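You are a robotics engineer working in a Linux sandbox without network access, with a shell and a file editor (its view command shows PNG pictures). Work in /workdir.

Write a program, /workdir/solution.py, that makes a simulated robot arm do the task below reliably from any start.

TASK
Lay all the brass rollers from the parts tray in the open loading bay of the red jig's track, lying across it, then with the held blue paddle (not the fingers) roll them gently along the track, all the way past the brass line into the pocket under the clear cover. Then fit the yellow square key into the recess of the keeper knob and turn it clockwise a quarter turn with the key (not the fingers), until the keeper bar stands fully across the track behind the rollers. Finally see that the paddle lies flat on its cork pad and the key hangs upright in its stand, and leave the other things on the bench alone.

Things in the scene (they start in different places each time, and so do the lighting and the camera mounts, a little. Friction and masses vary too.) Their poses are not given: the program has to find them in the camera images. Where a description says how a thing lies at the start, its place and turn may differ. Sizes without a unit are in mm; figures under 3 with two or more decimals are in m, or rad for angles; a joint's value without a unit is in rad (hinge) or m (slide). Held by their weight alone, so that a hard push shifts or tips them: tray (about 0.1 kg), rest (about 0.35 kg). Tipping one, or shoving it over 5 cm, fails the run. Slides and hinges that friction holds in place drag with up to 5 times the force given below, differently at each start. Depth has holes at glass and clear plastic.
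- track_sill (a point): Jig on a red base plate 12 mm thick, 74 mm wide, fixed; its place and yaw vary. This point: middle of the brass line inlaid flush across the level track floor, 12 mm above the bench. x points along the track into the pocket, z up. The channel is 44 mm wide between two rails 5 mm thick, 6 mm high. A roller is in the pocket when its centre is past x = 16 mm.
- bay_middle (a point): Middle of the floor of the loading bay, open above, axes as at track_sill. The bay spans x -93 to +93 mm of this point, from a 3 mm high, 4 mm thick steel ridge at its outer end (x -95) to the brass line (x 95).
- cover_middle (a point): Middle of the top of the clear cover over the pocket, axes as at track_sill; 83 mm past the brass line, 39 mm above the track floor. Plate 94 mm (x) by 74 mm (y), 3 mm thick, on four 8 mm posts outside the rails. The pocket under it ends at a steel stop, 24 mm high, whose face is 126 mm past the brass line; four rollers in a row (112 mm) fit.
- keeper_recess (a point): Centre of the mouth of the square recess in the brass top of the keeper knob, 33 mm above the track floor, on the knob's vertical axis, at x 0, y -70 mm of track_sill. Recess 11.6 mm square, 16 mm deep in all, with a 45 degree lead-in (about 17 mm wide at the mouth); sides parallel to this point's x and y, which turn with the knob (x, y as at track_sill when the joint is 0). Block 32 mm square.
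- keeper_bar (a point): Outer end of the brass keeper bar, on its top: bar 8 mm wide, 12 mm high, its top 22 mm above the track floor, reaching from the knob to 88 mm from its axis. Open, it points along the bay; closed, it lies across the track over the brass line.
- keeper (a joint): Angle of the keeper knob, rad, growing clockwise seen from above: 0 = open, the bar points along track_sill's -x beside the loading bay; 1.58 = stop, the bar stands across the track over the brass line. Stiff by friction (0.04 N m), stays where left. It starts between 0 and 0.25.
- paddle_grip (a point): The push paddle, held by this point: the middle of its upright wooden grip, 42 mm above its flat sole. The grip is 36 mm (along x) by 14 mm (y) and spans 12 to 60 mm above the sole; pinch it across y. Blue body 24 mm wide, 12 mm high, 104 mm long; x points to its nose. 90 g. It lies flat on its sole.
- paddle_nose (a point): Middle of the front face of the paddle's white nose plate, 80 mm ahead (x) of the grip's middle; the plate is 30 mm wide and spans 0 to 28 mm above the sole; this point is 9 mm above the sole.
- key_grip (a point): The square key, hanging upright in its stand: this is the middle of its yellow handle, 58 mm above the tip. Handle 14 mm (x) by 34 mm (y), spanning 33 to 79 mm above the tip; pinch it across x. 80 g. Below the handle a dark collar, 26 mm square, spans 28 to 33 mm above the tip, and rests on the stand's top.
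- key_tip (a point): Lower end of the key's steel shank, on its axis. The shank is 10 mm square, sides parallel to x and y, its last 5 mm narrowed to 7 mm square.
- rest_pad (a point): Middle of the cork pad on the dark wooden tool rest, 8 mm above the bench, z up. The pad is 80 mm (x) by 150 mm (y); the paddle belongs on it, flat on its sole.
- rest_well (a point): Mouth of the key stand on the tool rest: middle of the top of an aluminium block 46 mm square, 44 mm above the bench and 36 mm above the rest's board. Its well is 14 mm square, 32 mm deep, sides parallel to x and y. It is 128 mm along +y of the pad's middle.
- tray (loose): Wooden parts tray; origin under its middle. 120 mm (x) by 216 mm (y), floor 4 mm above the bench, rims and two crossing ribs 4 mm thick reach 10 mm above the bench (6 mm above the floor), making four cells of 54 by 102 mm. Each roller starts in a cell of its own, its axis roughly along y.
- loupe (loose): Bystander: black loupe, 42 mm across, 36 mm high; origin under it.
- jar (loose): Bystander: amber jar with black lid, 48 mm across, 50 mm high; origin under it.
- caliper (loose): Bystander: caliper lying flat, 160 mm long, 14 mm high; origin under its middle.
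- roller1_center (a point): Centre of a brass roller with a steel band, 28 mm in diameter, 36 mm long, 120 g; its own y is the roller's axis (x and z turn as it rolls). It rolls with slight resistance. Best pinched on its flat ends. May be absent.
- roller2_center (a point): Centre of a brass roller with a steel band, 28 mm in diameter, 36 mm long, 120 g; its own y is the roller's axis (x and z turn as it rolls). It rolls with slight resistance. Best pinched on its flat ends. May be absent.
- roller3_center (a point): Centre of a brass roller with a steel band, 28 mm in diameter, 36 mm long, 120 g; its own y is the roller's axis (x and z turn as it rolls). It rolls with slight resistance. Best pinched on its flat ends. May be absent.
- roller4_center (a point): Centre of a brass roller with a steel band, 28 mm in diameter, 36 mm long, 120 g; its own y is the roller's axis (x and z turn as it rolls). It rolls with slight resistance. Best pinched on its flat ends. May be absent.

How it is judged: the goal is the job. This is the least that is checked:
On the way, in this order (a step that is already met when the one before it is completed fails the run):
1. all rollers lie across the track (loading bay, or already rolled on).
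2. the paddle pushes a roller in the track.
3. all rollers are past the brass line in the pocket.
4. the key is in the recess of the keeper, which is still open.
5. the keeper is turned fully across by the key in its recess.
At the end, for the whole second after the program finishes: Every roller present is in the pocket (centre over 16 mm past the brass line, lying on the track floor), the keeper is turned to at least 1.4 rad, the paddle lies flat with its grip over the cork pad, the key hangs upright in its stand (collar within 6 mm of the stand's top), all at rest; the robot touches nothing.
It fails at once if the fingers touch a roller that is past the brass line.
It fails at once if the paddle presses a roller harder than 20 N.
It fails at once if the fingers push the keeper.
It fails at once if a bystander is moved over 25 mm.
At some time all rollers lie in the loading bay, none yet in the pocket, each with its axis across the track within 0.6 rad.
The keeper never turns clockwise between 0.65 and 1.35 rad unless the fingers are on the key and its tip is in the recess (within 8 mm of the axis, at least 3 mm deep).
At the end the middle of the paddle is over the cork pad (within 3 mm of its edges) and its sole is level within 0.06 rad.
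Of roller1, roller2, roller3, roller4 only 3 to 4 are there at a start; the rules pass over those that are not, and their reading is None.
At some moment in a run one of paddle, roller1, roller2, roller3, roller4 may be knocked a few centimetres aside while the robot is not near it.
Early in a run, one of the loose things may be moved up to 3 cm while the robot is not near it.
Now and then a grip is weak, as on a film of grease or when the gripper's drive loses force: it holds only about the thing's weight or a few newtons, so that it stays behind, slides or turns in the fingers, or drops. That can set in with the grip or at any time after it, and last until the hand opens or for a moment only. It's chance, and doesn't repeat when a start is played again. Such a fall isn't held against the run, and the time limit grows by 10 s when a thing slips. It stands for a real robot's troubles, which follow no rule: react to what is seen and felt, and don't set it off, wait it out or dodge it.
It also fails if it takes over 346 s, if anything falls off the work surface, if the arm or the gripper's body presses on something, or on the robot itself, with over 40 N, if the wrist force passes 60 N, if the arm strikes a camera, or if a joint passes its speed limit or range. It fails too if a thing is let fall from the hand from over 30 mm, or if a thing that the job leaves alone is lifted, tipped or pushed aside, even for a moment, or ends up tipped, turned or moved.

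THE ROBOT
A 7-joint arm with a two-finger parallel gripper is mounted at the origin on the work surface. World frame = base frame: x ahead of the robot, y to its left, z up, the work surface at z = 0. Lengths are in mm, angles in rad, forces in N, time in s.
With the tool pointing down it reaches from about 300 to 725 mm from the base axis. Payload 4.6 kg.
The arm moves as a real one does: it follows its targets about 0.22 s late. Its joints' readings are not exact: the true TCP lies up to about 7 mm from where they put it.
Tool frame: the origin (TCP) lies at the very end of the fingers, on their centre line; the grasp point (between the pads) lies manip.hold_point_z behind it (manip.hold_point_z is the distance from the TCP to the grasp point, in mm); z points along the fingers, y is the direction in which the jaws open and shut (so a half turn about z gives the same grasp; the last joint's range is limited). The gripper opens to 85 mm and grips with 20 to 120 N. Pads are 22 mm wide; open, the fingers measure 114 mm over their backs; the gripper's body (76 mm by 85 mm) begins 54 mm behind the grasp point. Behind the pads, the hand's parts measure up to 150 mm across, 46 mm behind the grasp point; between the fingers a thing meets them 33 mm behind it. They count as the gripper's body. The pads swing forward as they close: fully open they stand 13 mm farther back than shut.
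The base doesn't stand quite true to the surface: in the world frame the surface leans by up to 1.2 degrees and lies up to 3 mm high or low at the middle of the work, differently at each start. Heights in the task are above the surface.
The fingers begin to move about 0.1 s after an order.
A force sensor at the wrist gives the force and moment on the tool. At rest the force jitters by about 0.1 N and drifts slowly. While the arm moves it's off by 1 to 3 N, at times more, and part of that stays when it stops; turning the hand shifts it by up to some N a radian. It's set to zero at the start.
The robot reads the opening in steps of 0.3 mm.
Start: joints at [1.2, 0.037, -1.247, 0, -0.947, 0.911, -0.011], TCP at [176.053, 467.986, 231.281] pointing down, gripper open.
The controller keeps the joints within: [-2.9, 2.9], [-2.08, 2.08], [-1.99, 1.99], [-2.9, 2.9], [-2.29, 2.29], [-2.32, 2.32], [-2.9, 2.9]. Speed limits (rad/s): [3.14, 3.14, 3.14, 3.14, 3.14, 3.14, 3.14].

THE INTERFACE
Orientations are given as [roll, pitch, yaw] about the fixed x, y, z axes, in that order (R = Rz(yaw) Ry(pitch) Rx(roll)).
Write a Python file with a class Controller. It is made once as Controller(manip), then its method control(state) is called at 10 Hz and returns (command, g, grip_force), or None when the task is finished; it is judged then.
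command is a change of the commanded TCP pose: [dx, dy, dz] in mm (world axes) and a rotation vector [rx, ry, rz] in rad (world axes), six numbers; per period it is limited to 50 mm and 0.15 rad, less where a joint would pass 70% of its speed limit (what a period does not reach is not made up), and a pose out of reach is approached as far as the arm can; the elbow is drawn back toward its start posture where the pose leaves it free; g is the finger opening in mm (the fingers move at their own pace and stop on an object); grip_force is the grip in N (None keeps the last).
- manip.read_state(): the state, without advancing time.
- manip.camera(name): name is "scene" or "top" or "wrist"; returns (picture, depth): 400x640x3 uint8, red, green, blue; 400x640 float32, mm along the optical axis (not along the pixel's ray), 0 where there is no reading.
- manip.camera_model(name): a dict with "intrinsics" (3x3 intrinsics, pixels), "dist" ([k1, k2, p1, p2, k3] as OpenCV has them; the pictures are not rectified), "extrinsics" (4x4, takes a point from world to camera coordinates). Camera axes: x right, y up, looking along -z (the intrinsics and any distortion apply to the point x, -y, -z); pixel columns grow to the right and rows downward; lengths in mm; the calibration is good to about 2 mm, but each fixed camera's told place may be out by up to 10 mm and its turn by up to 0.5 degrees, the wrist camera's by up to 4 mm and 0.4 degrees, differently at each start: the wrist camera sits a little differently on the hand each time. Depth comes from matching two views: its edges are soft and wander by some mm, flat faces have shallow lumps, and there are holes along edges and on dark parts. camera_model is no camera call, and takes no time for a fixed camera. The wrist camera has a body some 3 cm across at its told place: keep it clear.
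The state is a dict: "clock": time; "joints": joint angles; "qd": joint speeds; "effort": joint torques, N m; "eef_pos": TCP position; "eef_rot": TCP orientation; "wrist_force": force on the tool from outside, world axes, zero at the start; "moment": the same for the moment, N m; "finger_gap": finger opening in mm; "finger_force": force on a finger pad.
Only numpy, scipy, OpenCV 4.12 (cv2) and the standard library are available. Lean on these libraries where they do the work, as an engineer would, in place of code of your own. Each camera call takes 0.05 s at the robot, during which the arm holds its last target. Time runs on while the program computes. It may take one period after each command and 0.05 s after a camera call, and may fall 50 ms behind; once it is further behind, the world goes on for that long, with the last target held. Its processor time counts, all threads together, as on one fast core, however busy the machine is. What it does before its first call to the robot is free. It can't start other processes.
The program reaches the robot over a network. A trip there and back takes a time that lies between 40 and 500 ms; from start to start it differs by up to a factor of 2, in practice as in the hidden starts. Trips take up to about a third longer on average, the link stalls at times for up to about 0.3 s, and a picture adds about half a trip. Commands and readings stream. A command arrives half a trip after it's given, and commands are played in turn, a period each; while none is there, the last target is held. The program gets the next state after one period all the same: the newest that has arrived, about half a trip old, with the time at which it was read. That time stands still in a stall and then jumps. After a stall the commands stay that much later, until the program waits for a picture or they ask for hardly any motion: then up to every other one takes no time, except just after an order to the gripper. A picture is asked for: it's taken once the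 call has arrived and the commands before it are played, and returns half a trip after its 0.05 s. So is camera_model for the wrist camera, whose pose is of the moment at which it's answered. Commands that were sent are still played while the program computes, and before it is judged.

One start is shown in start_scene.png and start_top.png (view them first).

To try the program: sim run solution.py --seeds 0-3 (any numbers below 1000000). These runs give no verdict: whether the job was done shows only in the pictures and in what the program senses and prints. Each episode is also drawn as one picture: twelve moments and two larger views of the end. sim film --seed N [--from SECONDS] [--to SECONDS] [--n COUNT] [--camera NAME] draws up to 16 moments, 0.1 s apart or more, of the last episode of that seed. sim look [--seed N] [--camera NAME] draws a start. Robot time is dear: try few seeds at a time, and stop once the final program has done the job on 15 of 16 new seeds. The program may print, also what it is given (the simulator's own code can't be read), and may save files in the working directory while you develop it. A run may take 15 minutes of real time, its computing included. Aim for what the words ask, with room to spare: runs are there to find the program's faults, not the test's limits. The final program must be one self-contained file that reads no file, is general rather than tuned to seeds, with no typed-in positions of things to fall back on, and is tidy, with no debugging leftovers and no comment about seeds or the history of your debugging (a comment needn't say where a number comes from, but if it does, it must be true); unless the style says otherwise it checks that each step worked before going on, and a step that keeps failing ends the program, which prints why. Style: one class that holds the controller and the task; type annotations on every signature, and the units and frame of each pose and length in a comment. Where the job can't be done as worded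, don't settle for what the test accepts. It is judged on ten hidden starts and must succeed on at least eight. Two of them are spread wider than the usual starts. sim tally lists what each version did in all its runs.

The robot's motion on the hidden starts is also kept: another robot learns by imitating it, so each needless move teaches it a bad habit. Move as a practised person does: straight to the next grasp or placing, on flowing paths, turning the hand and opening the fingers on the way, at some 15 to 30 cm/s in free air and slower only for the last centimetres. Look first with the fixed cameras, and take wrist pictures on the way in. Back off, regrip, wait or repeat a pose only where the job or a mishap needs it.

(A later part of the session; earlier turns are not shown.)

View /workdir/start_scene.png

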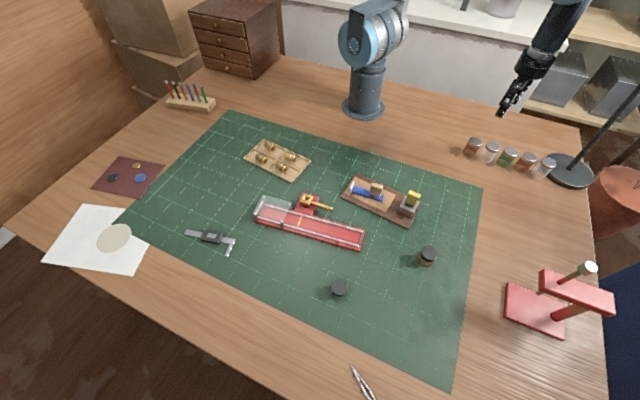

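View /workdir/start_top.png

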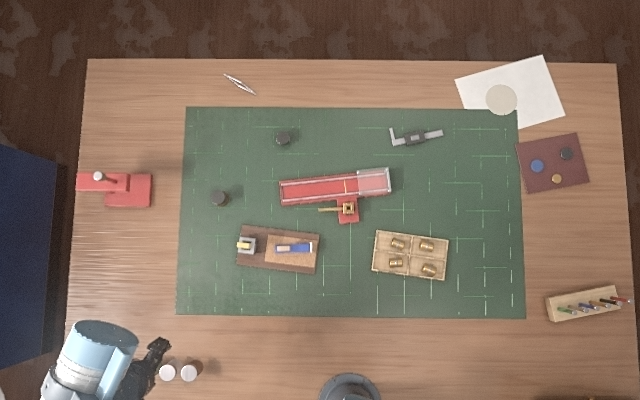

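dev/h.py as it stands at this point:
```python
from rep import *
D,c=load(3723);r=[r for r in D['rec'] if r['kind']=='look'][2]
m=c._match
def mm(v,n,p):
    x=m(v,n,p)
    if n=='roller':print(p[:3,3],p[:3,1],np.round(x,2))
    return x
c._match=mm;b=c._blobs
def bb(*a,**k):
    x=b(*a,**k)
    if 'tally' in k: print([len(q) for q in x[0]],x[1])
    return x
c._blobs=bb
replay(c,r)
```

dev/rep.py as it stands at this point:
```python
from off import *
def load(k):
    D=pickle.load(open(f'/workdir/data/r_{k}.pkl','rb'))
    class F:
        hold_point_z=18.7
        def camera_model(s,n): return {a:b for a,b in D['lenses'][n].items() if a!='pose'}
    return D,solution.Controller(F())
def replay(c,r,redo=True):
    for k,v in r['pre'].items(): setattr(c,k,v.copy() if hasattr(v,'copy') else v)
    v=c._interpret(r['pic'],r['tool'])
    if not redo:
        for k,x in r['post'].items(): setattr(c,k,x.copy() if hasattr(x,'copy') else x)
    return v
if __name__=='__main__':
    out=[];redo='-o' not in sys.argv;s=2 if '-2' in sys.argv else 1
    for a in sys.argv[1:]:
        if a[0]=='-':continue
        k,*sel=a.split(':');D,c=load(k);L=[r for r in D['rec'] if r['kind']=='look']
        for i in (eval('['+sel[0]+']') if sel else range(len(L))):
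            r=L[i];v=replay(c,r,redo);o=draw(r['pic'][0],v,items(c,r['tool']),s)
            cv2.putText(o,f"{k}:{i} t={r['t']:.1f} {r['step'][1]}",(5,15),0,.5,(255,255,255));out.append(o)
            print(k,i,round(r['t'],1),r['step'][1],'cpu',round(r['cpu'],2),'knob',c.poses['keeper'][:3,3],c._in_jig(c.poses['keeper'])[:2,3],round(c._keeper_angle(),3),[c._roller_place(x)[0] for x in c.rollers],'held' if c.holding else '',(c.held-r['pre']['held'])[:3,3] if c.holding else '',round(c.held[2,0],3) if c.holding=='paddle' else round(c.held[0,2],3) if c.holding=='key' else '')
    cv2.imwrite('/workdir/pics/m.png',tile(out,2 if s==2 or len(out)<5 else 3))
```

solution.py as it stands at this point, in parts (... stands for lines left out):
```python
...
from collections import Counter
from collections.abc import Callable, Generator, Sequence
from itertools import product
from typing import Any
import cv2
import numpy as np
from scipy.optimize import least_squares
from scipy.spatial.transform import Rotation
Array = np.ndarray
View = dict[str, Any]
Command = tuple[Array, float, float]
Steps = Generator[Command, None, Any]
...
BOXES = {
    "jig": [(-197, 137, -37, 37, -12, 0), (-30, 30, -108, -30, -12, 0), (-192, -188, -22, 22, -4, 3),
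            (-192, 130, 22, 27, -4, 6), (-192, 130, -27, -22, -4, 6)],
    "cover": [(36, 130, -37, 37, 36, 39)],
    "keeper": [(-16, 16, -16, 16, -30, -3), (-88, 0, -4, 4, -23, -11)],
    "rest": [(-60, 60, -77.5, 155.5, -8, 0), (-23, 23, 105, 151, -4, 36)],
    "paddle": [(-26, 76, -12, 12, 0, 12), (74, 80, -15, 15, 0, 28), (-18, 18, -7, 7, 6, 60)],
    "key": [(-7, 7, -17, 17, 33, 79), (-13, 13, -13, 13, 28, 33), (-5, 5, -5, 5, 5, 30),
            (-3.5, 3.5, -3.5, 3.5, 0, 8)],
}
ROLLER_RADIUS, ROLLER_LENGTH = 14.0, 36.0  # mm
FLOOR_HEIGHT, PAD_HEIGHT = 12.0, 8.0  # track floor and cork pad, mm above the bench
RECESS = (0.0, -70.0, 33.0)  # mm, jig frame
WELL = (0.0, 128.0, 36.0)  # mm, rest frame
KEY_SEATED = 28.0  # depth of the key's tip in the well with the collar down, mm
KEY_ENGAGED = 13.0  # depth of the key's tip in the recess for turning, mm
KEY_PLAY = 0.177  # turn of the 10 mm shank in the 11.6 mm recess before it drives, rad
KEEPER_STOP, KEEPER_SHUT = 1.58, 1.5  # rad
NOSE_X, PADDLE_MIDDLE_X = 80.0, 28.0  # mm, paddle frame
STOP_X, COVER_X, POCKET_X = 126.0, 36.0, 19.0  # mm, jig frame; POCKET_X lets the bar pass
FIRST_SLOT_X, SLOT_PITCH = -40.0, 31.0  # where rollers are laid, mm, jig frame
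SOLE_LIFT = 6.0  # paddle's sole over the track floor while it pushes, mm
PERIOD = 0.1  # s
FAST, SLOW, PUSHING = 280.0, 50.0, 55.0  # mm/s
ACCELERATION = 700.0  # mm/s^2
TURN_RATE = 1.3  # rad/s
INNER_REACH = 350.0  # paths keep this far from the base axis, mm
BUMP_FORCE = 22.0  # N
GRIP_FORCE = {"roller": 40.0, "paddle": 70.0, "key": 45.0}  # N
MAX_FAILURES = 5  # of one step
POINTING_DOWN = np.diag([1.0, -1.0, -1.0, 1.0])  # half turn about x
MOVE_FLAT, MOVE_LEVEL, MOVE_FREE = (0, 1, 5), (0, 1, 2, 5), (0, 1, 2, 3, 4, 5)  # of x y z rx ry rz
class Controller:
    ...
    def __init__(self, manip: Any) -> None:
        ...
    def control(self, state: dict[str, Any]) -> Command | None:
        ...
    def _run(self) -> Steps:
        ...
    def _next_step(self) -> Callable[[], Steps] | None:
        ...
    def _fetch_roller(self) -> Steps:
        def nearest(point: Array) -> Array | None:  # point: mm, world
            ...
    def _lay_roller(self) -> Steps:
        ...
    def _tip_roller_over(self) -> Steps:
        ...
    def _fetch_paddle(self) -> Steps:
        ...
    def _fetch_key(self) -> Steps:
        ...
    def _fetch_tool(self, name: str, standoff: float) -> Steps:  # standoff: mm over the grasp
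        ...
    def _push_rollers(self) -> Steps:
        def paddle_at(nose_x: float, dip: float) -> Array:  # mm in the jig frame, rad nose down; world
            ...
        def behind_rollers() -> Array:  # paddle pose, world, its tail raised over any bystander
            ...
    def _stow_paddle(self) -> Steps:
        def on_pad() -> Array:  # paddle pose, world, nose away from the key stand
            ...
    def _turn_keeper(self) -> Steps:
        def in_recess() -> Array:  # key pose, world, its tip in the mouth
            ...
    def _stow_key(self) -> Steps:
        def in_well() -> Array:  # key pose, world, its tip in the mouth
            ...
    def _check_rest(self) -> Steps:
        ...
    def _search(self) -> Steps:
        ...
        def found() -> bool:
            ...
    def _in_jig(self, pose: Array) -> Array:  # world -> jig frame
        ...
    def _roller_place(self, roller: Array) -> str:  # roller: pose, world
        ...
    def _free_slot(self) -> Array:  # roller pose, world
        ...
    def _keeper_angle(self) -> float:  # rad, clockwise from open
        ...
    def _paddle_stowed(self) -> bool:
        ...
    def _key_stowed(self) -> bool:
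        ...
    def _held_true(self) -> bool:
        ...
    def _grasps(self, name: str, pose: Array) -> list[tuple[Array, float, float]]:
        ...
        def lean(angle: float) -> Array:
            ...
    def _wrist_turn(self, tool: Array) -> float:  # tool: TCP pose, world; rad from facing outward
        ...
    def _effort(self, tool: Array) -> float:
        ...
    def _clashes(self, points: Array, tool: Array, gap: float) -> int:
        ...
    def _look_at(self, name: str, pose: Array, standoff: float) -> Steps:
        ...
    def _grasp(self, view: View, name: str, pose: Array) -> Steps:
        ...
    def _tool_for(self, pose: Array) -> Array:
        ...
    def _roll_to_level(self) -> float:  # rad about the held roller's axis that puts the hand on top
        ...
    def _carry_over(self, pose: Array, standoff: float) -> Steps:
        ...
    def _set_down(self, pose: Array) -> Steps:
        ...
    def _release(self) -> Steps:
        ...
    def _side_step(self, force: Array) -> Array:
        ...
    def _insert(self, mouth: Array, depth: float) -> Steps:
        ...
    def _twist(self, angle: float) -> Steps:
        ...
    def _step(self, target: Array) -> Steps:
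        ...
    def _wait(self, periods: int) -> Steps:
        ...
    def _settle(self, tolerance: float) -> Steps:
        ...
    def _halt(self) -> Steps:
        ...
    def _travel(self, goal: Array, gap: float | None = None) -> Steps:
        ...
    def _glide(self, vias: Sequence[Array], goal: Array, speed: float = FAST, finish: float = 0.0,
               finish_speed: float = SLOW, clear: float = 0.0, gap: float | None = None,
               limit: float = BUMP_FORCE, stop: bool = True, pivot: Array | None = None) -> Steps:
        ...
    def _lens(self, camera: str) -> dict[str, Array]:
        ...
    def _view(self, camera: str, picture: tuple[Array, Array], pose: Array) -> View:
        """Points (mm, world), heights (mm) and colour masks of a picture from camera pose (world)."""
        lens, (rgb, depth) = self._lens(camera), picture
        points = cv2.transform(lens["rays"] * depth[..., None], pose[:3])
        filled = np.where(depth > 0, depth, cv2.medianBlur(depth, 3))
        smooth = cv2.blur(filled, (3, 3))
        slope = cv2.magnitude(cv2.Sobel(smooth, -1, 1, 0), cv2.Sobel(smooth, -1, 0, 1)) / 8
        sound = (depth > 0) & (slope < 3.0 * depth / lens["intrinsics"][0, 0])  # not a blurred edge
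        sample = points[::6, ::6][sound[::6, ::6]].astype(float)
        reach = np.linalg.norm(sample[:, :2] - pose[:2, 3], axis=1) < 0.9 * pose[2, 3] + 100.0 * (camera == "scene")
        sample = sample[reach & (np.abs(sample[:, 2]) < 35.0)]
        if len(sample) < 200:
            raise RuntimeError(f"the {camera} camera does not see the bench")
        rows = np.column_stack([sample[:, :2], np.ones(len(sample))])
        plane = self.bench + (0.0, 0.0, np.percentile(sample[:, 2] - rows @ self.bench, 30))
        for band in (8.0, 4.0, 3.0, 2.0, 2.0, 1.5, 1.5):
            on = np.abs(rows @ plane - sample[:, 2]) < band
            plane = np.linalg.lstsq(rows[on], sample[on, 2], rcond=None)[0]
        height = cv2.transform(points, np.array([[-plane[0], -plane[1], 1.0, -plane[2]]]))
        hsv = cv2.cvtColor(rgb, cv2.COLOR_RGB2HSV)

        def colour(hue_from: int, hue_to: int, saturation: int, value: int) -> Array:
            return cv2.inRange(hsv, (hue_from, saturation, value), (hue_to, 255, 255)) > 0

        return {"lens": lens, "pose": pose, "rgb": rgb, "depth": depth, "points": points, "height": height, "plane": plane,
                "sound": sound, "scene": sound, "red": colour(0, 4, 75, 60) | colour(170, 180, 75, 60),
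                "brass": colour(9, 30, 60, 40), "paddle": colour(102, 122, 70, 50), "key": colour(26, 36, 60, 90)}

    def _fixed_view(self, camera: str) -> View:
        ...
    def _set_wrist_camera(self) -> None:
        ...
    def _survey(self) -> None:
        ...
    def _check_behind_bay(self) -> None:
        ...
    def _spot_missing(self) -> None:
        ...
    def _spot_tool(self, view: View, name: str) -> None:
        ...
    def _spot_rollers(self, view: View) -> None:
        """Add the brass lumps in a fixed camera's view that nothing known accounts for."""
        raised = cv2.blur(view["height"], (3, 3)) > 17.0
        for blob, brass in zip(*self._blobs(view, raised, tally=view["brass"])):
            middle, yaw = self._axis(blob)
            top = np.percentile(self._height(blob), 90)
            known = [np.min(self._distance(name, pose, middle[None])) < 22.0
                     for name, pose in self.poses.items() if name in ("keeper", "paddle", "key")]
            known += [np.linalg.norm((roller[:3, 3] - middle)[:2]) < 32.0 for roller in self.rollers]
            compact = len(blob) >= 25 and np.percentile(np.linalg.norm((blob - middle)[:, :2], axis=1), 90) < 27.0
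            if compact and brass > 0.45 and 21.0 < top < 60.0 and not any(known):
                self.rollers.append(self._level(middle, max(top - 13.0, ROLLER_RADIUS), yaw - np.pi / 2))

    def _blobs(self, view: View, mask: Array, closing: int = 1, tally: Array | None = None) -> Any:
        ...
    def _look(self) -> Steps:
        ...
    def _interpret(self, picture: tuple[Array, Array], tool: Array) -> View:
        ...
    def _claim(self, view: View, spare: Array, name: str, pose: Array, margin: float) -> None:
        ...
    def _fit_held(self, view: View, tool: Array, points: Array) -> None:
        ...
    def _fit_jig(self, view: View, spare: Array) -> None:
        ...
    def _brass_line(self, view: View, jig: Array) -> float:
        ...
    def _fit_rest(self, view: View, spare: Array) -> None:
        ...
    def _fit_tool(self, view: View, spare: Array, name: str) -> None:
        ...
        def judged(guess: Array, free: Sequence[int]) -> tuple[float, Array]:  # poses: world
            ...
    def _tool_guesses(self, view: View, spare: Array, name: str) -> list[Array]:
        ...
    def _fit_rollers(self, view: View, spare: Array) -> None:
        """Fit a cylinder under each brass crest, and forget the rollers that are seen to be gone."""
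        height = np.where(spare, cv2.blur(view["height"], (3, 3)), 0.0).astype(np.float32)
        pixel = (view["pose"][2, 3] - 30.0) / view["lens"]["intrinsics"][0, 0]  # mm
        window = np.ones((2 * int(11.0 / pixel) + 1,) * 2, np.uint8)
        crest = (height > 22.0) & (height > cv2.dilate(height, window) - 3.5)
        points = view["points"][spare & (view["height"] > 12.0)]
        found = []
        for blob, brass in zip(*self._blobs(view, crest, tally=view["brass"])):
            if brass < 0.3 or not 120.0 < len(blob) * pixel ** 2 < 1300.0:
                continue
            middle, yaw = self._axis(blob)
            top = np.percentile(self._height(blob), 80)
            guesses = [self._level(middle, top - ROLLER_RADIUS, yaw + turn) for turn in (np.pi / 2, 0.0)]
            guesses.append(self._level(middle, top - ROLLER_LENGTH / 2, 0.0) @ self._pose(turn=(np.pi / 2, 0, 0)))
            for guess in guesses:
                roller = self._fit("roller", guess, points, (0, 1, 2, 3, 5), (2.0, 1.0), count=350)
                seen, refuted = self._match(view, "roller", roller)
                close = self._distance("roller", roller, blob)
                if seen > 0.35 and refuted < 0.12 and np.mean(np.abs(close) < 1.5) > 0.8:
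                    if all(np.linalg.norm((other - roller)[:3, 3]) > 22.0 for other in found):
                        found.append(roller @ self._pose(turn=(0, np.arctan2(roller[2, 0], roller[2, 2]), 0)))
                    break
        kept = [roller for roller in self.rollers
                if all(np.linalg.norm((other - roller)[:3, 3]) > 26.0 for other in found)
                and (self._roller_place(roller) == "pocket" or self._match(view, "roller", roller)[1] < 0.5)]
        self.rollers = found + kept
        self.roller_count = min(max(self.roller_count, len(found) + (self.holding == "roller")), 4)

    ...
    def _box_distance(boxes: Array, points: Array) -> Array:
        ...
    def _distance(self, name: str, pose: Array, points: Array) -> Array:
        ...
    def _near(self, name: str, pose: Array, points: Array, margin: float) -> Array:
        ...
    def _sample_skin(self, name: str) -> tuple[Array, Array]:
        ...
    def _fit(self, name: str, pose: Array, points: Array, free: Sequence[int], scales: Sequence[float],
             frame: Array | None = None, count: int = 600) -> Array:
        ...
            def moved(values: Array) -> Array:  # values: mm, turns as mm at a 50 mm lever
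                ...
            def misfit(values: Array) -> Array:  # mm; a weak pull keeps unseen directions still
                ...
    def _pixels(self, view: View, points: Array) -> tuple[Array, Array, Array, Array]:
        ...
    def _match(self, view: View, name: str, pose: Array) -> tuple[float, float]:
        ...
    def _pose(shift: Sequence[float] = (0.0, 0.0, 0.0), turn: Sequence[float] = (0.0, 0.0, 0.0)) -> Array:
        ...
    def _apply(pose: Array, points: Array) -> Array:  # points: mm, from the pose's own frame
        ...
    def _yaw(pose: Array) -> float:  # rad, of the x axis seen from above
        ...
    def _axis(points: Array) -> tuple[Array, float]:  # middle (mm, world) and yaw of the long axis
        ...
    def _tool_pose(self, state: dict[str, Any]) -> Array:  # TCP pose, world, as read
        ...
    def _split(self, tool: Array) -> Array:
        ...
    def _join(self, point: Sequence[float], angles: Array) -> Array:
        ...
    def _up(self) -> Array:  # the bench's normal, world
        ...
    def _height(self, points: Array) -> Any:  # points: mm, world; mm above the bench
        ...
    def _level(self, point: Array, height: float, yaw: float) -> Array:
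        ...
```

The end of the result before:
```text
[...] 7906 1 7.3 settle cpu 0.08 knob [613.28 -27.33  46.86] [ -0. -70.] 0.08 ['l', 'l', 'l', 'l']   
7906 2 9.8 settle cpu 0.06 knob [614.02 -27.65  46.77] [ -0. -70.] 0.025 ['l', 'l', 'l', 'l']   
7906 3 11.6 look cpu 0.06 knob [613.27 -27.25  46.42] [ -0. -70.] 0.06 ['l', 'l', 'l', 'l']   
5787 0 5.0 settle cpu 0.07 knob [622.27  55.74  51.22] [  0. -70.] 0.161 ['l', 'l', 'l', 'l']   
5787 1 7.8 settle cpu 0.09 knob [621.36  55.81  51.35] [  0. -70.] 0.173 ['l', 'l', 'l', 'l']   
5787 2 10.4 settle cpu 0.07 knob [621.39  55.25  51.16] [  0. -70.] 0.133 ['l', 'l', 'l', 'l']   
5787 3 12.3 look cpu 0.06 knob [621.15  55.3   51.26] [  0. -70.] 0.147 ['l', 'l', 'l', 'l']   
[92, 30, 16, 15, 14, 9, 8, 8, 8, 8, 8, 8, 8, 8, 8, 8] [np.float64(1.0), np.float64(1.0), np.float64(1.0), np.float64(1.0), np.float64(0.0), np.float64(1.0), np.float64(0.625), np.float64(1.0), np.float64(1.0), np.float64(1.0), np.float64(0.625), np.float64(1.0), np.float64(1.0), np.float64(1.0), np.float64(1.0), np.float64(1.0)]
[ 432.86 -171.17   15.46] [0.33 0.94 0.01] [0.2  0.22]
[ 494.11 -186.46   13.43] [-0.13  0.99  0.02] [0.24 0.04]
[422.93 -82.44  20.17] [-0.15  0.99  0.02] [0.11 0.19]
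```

```bash
cd /workdir; python3 - <<'E'
s=open('solution.py').read()
s=s.replace('''        points = cv2.transform(lens["rays"] * depth[..., None], pose[:3])
        filled = np.where(depth > 0, depth, cv2.medianBlur(depth, 3))
        smooth = cv2.blur(filled, (3, 3))
''','''        depth = cv2.medianBlur(depth, 3)
        points = cv2.transform(lens["rays"] * depth[..., None], pose[:3])
        smooth = cv2.blur(depth, (3, 3))
''')
s=s.replace('np.where(spare, cv2.blur(view["height"], (3, 3)), 0.0)','np.where(spare, cv2.medianBlur(view["height"], 5), 0.0)')
s=s.replace('raised = cv2.blur(view["height"], (3, 3)) > 17.0','raised = view["height"] > 17.0')
open('solution.py','w').write(s)
E
python3 dev/h.py; python3 dev/off.py | cut -c1-40
cat > run.sh <<'E'
cat solution.py dev/dbg.py $2 > dev/t.py; sim run dev/t.py --seeds $1
E
sh run.sh 10
```

```text
[897, 663, 183, 13, 12] [np.float64(0.8539576365663322), np.float64(0.8687782805429864), np.float64(1.0), np.float64(0.0), np.float64(0.0)]
[430.84 -84.98  24.12] [ 0.06 -1.    0.  ] [0.94 0.03]
[ 438.62 -178.28   23.77] [-0.1  -0.99  0.03] [0.94 0.03]
[ 494.11 -186.46   13.43] [-0.13  0.99  0.02] [0.24 0.03]
0.34 [ 2.44  3.12 -0.89] 3 [671.99 -62.2
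0.35 [-0.53  0.46  2.06] 3 [665.46 -39.4
0.35 [ 1.86 -0.47  1.75] 4 [700.52  14.3
0.34 [0.75 0.24 4.63] 3 [686.81  -2.83] 
0.34 [1.5  2.4  0.42] 3 [607.58  47.73] 
0.35 [-0.8   0.71  2.06] 4 [684.56  52.3
0.35 [-1.39  0.58  2.76] 3 [700.87  25.0
0.35 [2.41 0.16 4.02] 3 [685.16  49.34] 
0.35 [-0.93  4.27  3.36] 3 [623.82  -4.4
0.35 [1.8  2.92 1.71] 4 [673.9  -15.42] 
0.35 [-3.02  3.55 -0.46] 4 [665.91  26.3
0.35 [-0.25 -1.37  3.92] 3 [666.02  69.7
0.35 [-2.31  1.3   3.65] 3 [697.65 -10.6
0.35 [ 3.93 -0.61 -1.26] 4 [660.53 -38.6
0.35 [ 1.68 -0.1  -0.04] 4 [670.65   9.2
0.35 [2.3  1.31 3.26] 4 [633.13   0.72] 
seed 10: ran (67.88 s, 0.74 s of it while the program computed)
  peaks (forces smoothed over 0.04 s; joint_speed as a share of its limit): {'wrist_N': 17.52, 'joint_speed': 0.51}
  printed:
    log 3723
    32.4 s, fetch roller: the roller is not where it was
    Done: rollers in the pocket, keeper shut, paddle and key put away
    log 3723 t=66.4
seed 10 drawn, picture: /workdir/pics/film_22_10.png
1 run
```

```bash
cd /workdir; python3 dev/rep.py 3723 -o
```

View /workdir/pics/film_22_10.png

View /workdir/pics/m.png

```text
3723 0 4.2 fetch_roller cpu 0.04 knob [607.87 -53.52  51.75] [ -0. -70.] 0.12 ['l', 'l', 'l']   
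3723 1 8.7 lay_roller cpu 0.06 knob [615.71 -54.39  49.14] [  0. -70.] 0.198 ['l', 'l'] held [-0.57  0.    0.67] 
3723 2 13.2 fetch_roller cpu 0.06 knob [612.38 -54.74  50.13] [ -0. -70.] 0.212 ['l', 'l', 'b']   
3723 3 17.4 lay_roller cpu 0.07 knob [615.93 -54.03  49.15] [ -0. -70.] 0.19 ['b', 'l'] held [-0.62  0.    0.69] 
3723 4 21.6 fetch_roller cpu 0.03 knob [616.18 -54.    51.42] [ -0. -70.] 0.19 ['l', 'b', 'b']   
3723 5 26.1 lay_roller cpu 0.08 knob [616.09 -53.68  49.06] [ -0. -70.] 0.196 ['b', 'b'] held [-0.93  0.    0.79] 
3723 6 30.3 fetch_paddle cpu 0.07 knob [616.09 -53.8   51.7 ] [  0. -70.] 0.196 ['l', 'b', 'b']   
3723 7 32.4 fetch_roller cpu 0.06 knob [616.21 -53.68  49.02] [ -0. -70.] 0.205 ['b', 'b', 'b']   
3723 8 34.6 fetch_paddle cpu 0.07 knob [616.1  -53.69  51.61] [  0. -70.] 0.205 ['b', 'b', 'b']   
3723 9 38.6 push_rollers cpu 0.05 knob [617.45 -54.1   48.91] [  0. -70.] 0.177 ['b', 'b', 'b'] held [0.32 0.   0.73] 0.0
3723 10 43.3 push_rollers cpu 0.04 knob [615.52 -53.01  49.03] [ -0. -70.] 0.208 ['p', 'p', 'p'] held [ 0.44 -0.    0.08] -0.003
3723 11 45.7 stow_paddle cpu 0.04 knob [618.22 -51.78  50.62] [ -0. -70.] 0.208 ['p', 'p', 'p'] held [-0.42  0.   -0.14] 0.0
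3723 12 48.8 fetch_key cpu 0.08 knob [618.24 -51.85  50.63] [ -0. -70.] 0.208 ['p', 'p', 'p']   
3723 13 53.5 turn_keeper cpu 0.06 knob [615.83 -54.27  49.98] [ -0. -70.] 0.194 ['p', 'p', 'p'] held [0.37 0.   0.49] 0.003
3723 14 58.3 turn_keeper cpu 0.04 knob [615.69 -54.59  50.1 ] [ -0. -70.] 1.427 ['p', 'p', 'p'] held [1.01 0.   0.05] -0.012
3723 15 59.5 turn_keeper cpu 0.04 knob [615.66 -54.4   50.03] [  0. -70.] 1.591 ['p', 'p', 'p'] held [ 0.2  -0.   -0.03] -0.017
3723 16 62.1 stow_key cpu 0.08 knob [615.48 -54.82  50.35] [ -0. -70.] 1.591 ['p', 'p', 'p'] held [-1.06  0.   -0.  ] 0.002
3723 17 66.4 check_rest cpu 0.05 knob [620.77 -51.49  50.38] [ -0. -70.] 1.591 ['p', 'p', 'p']
```

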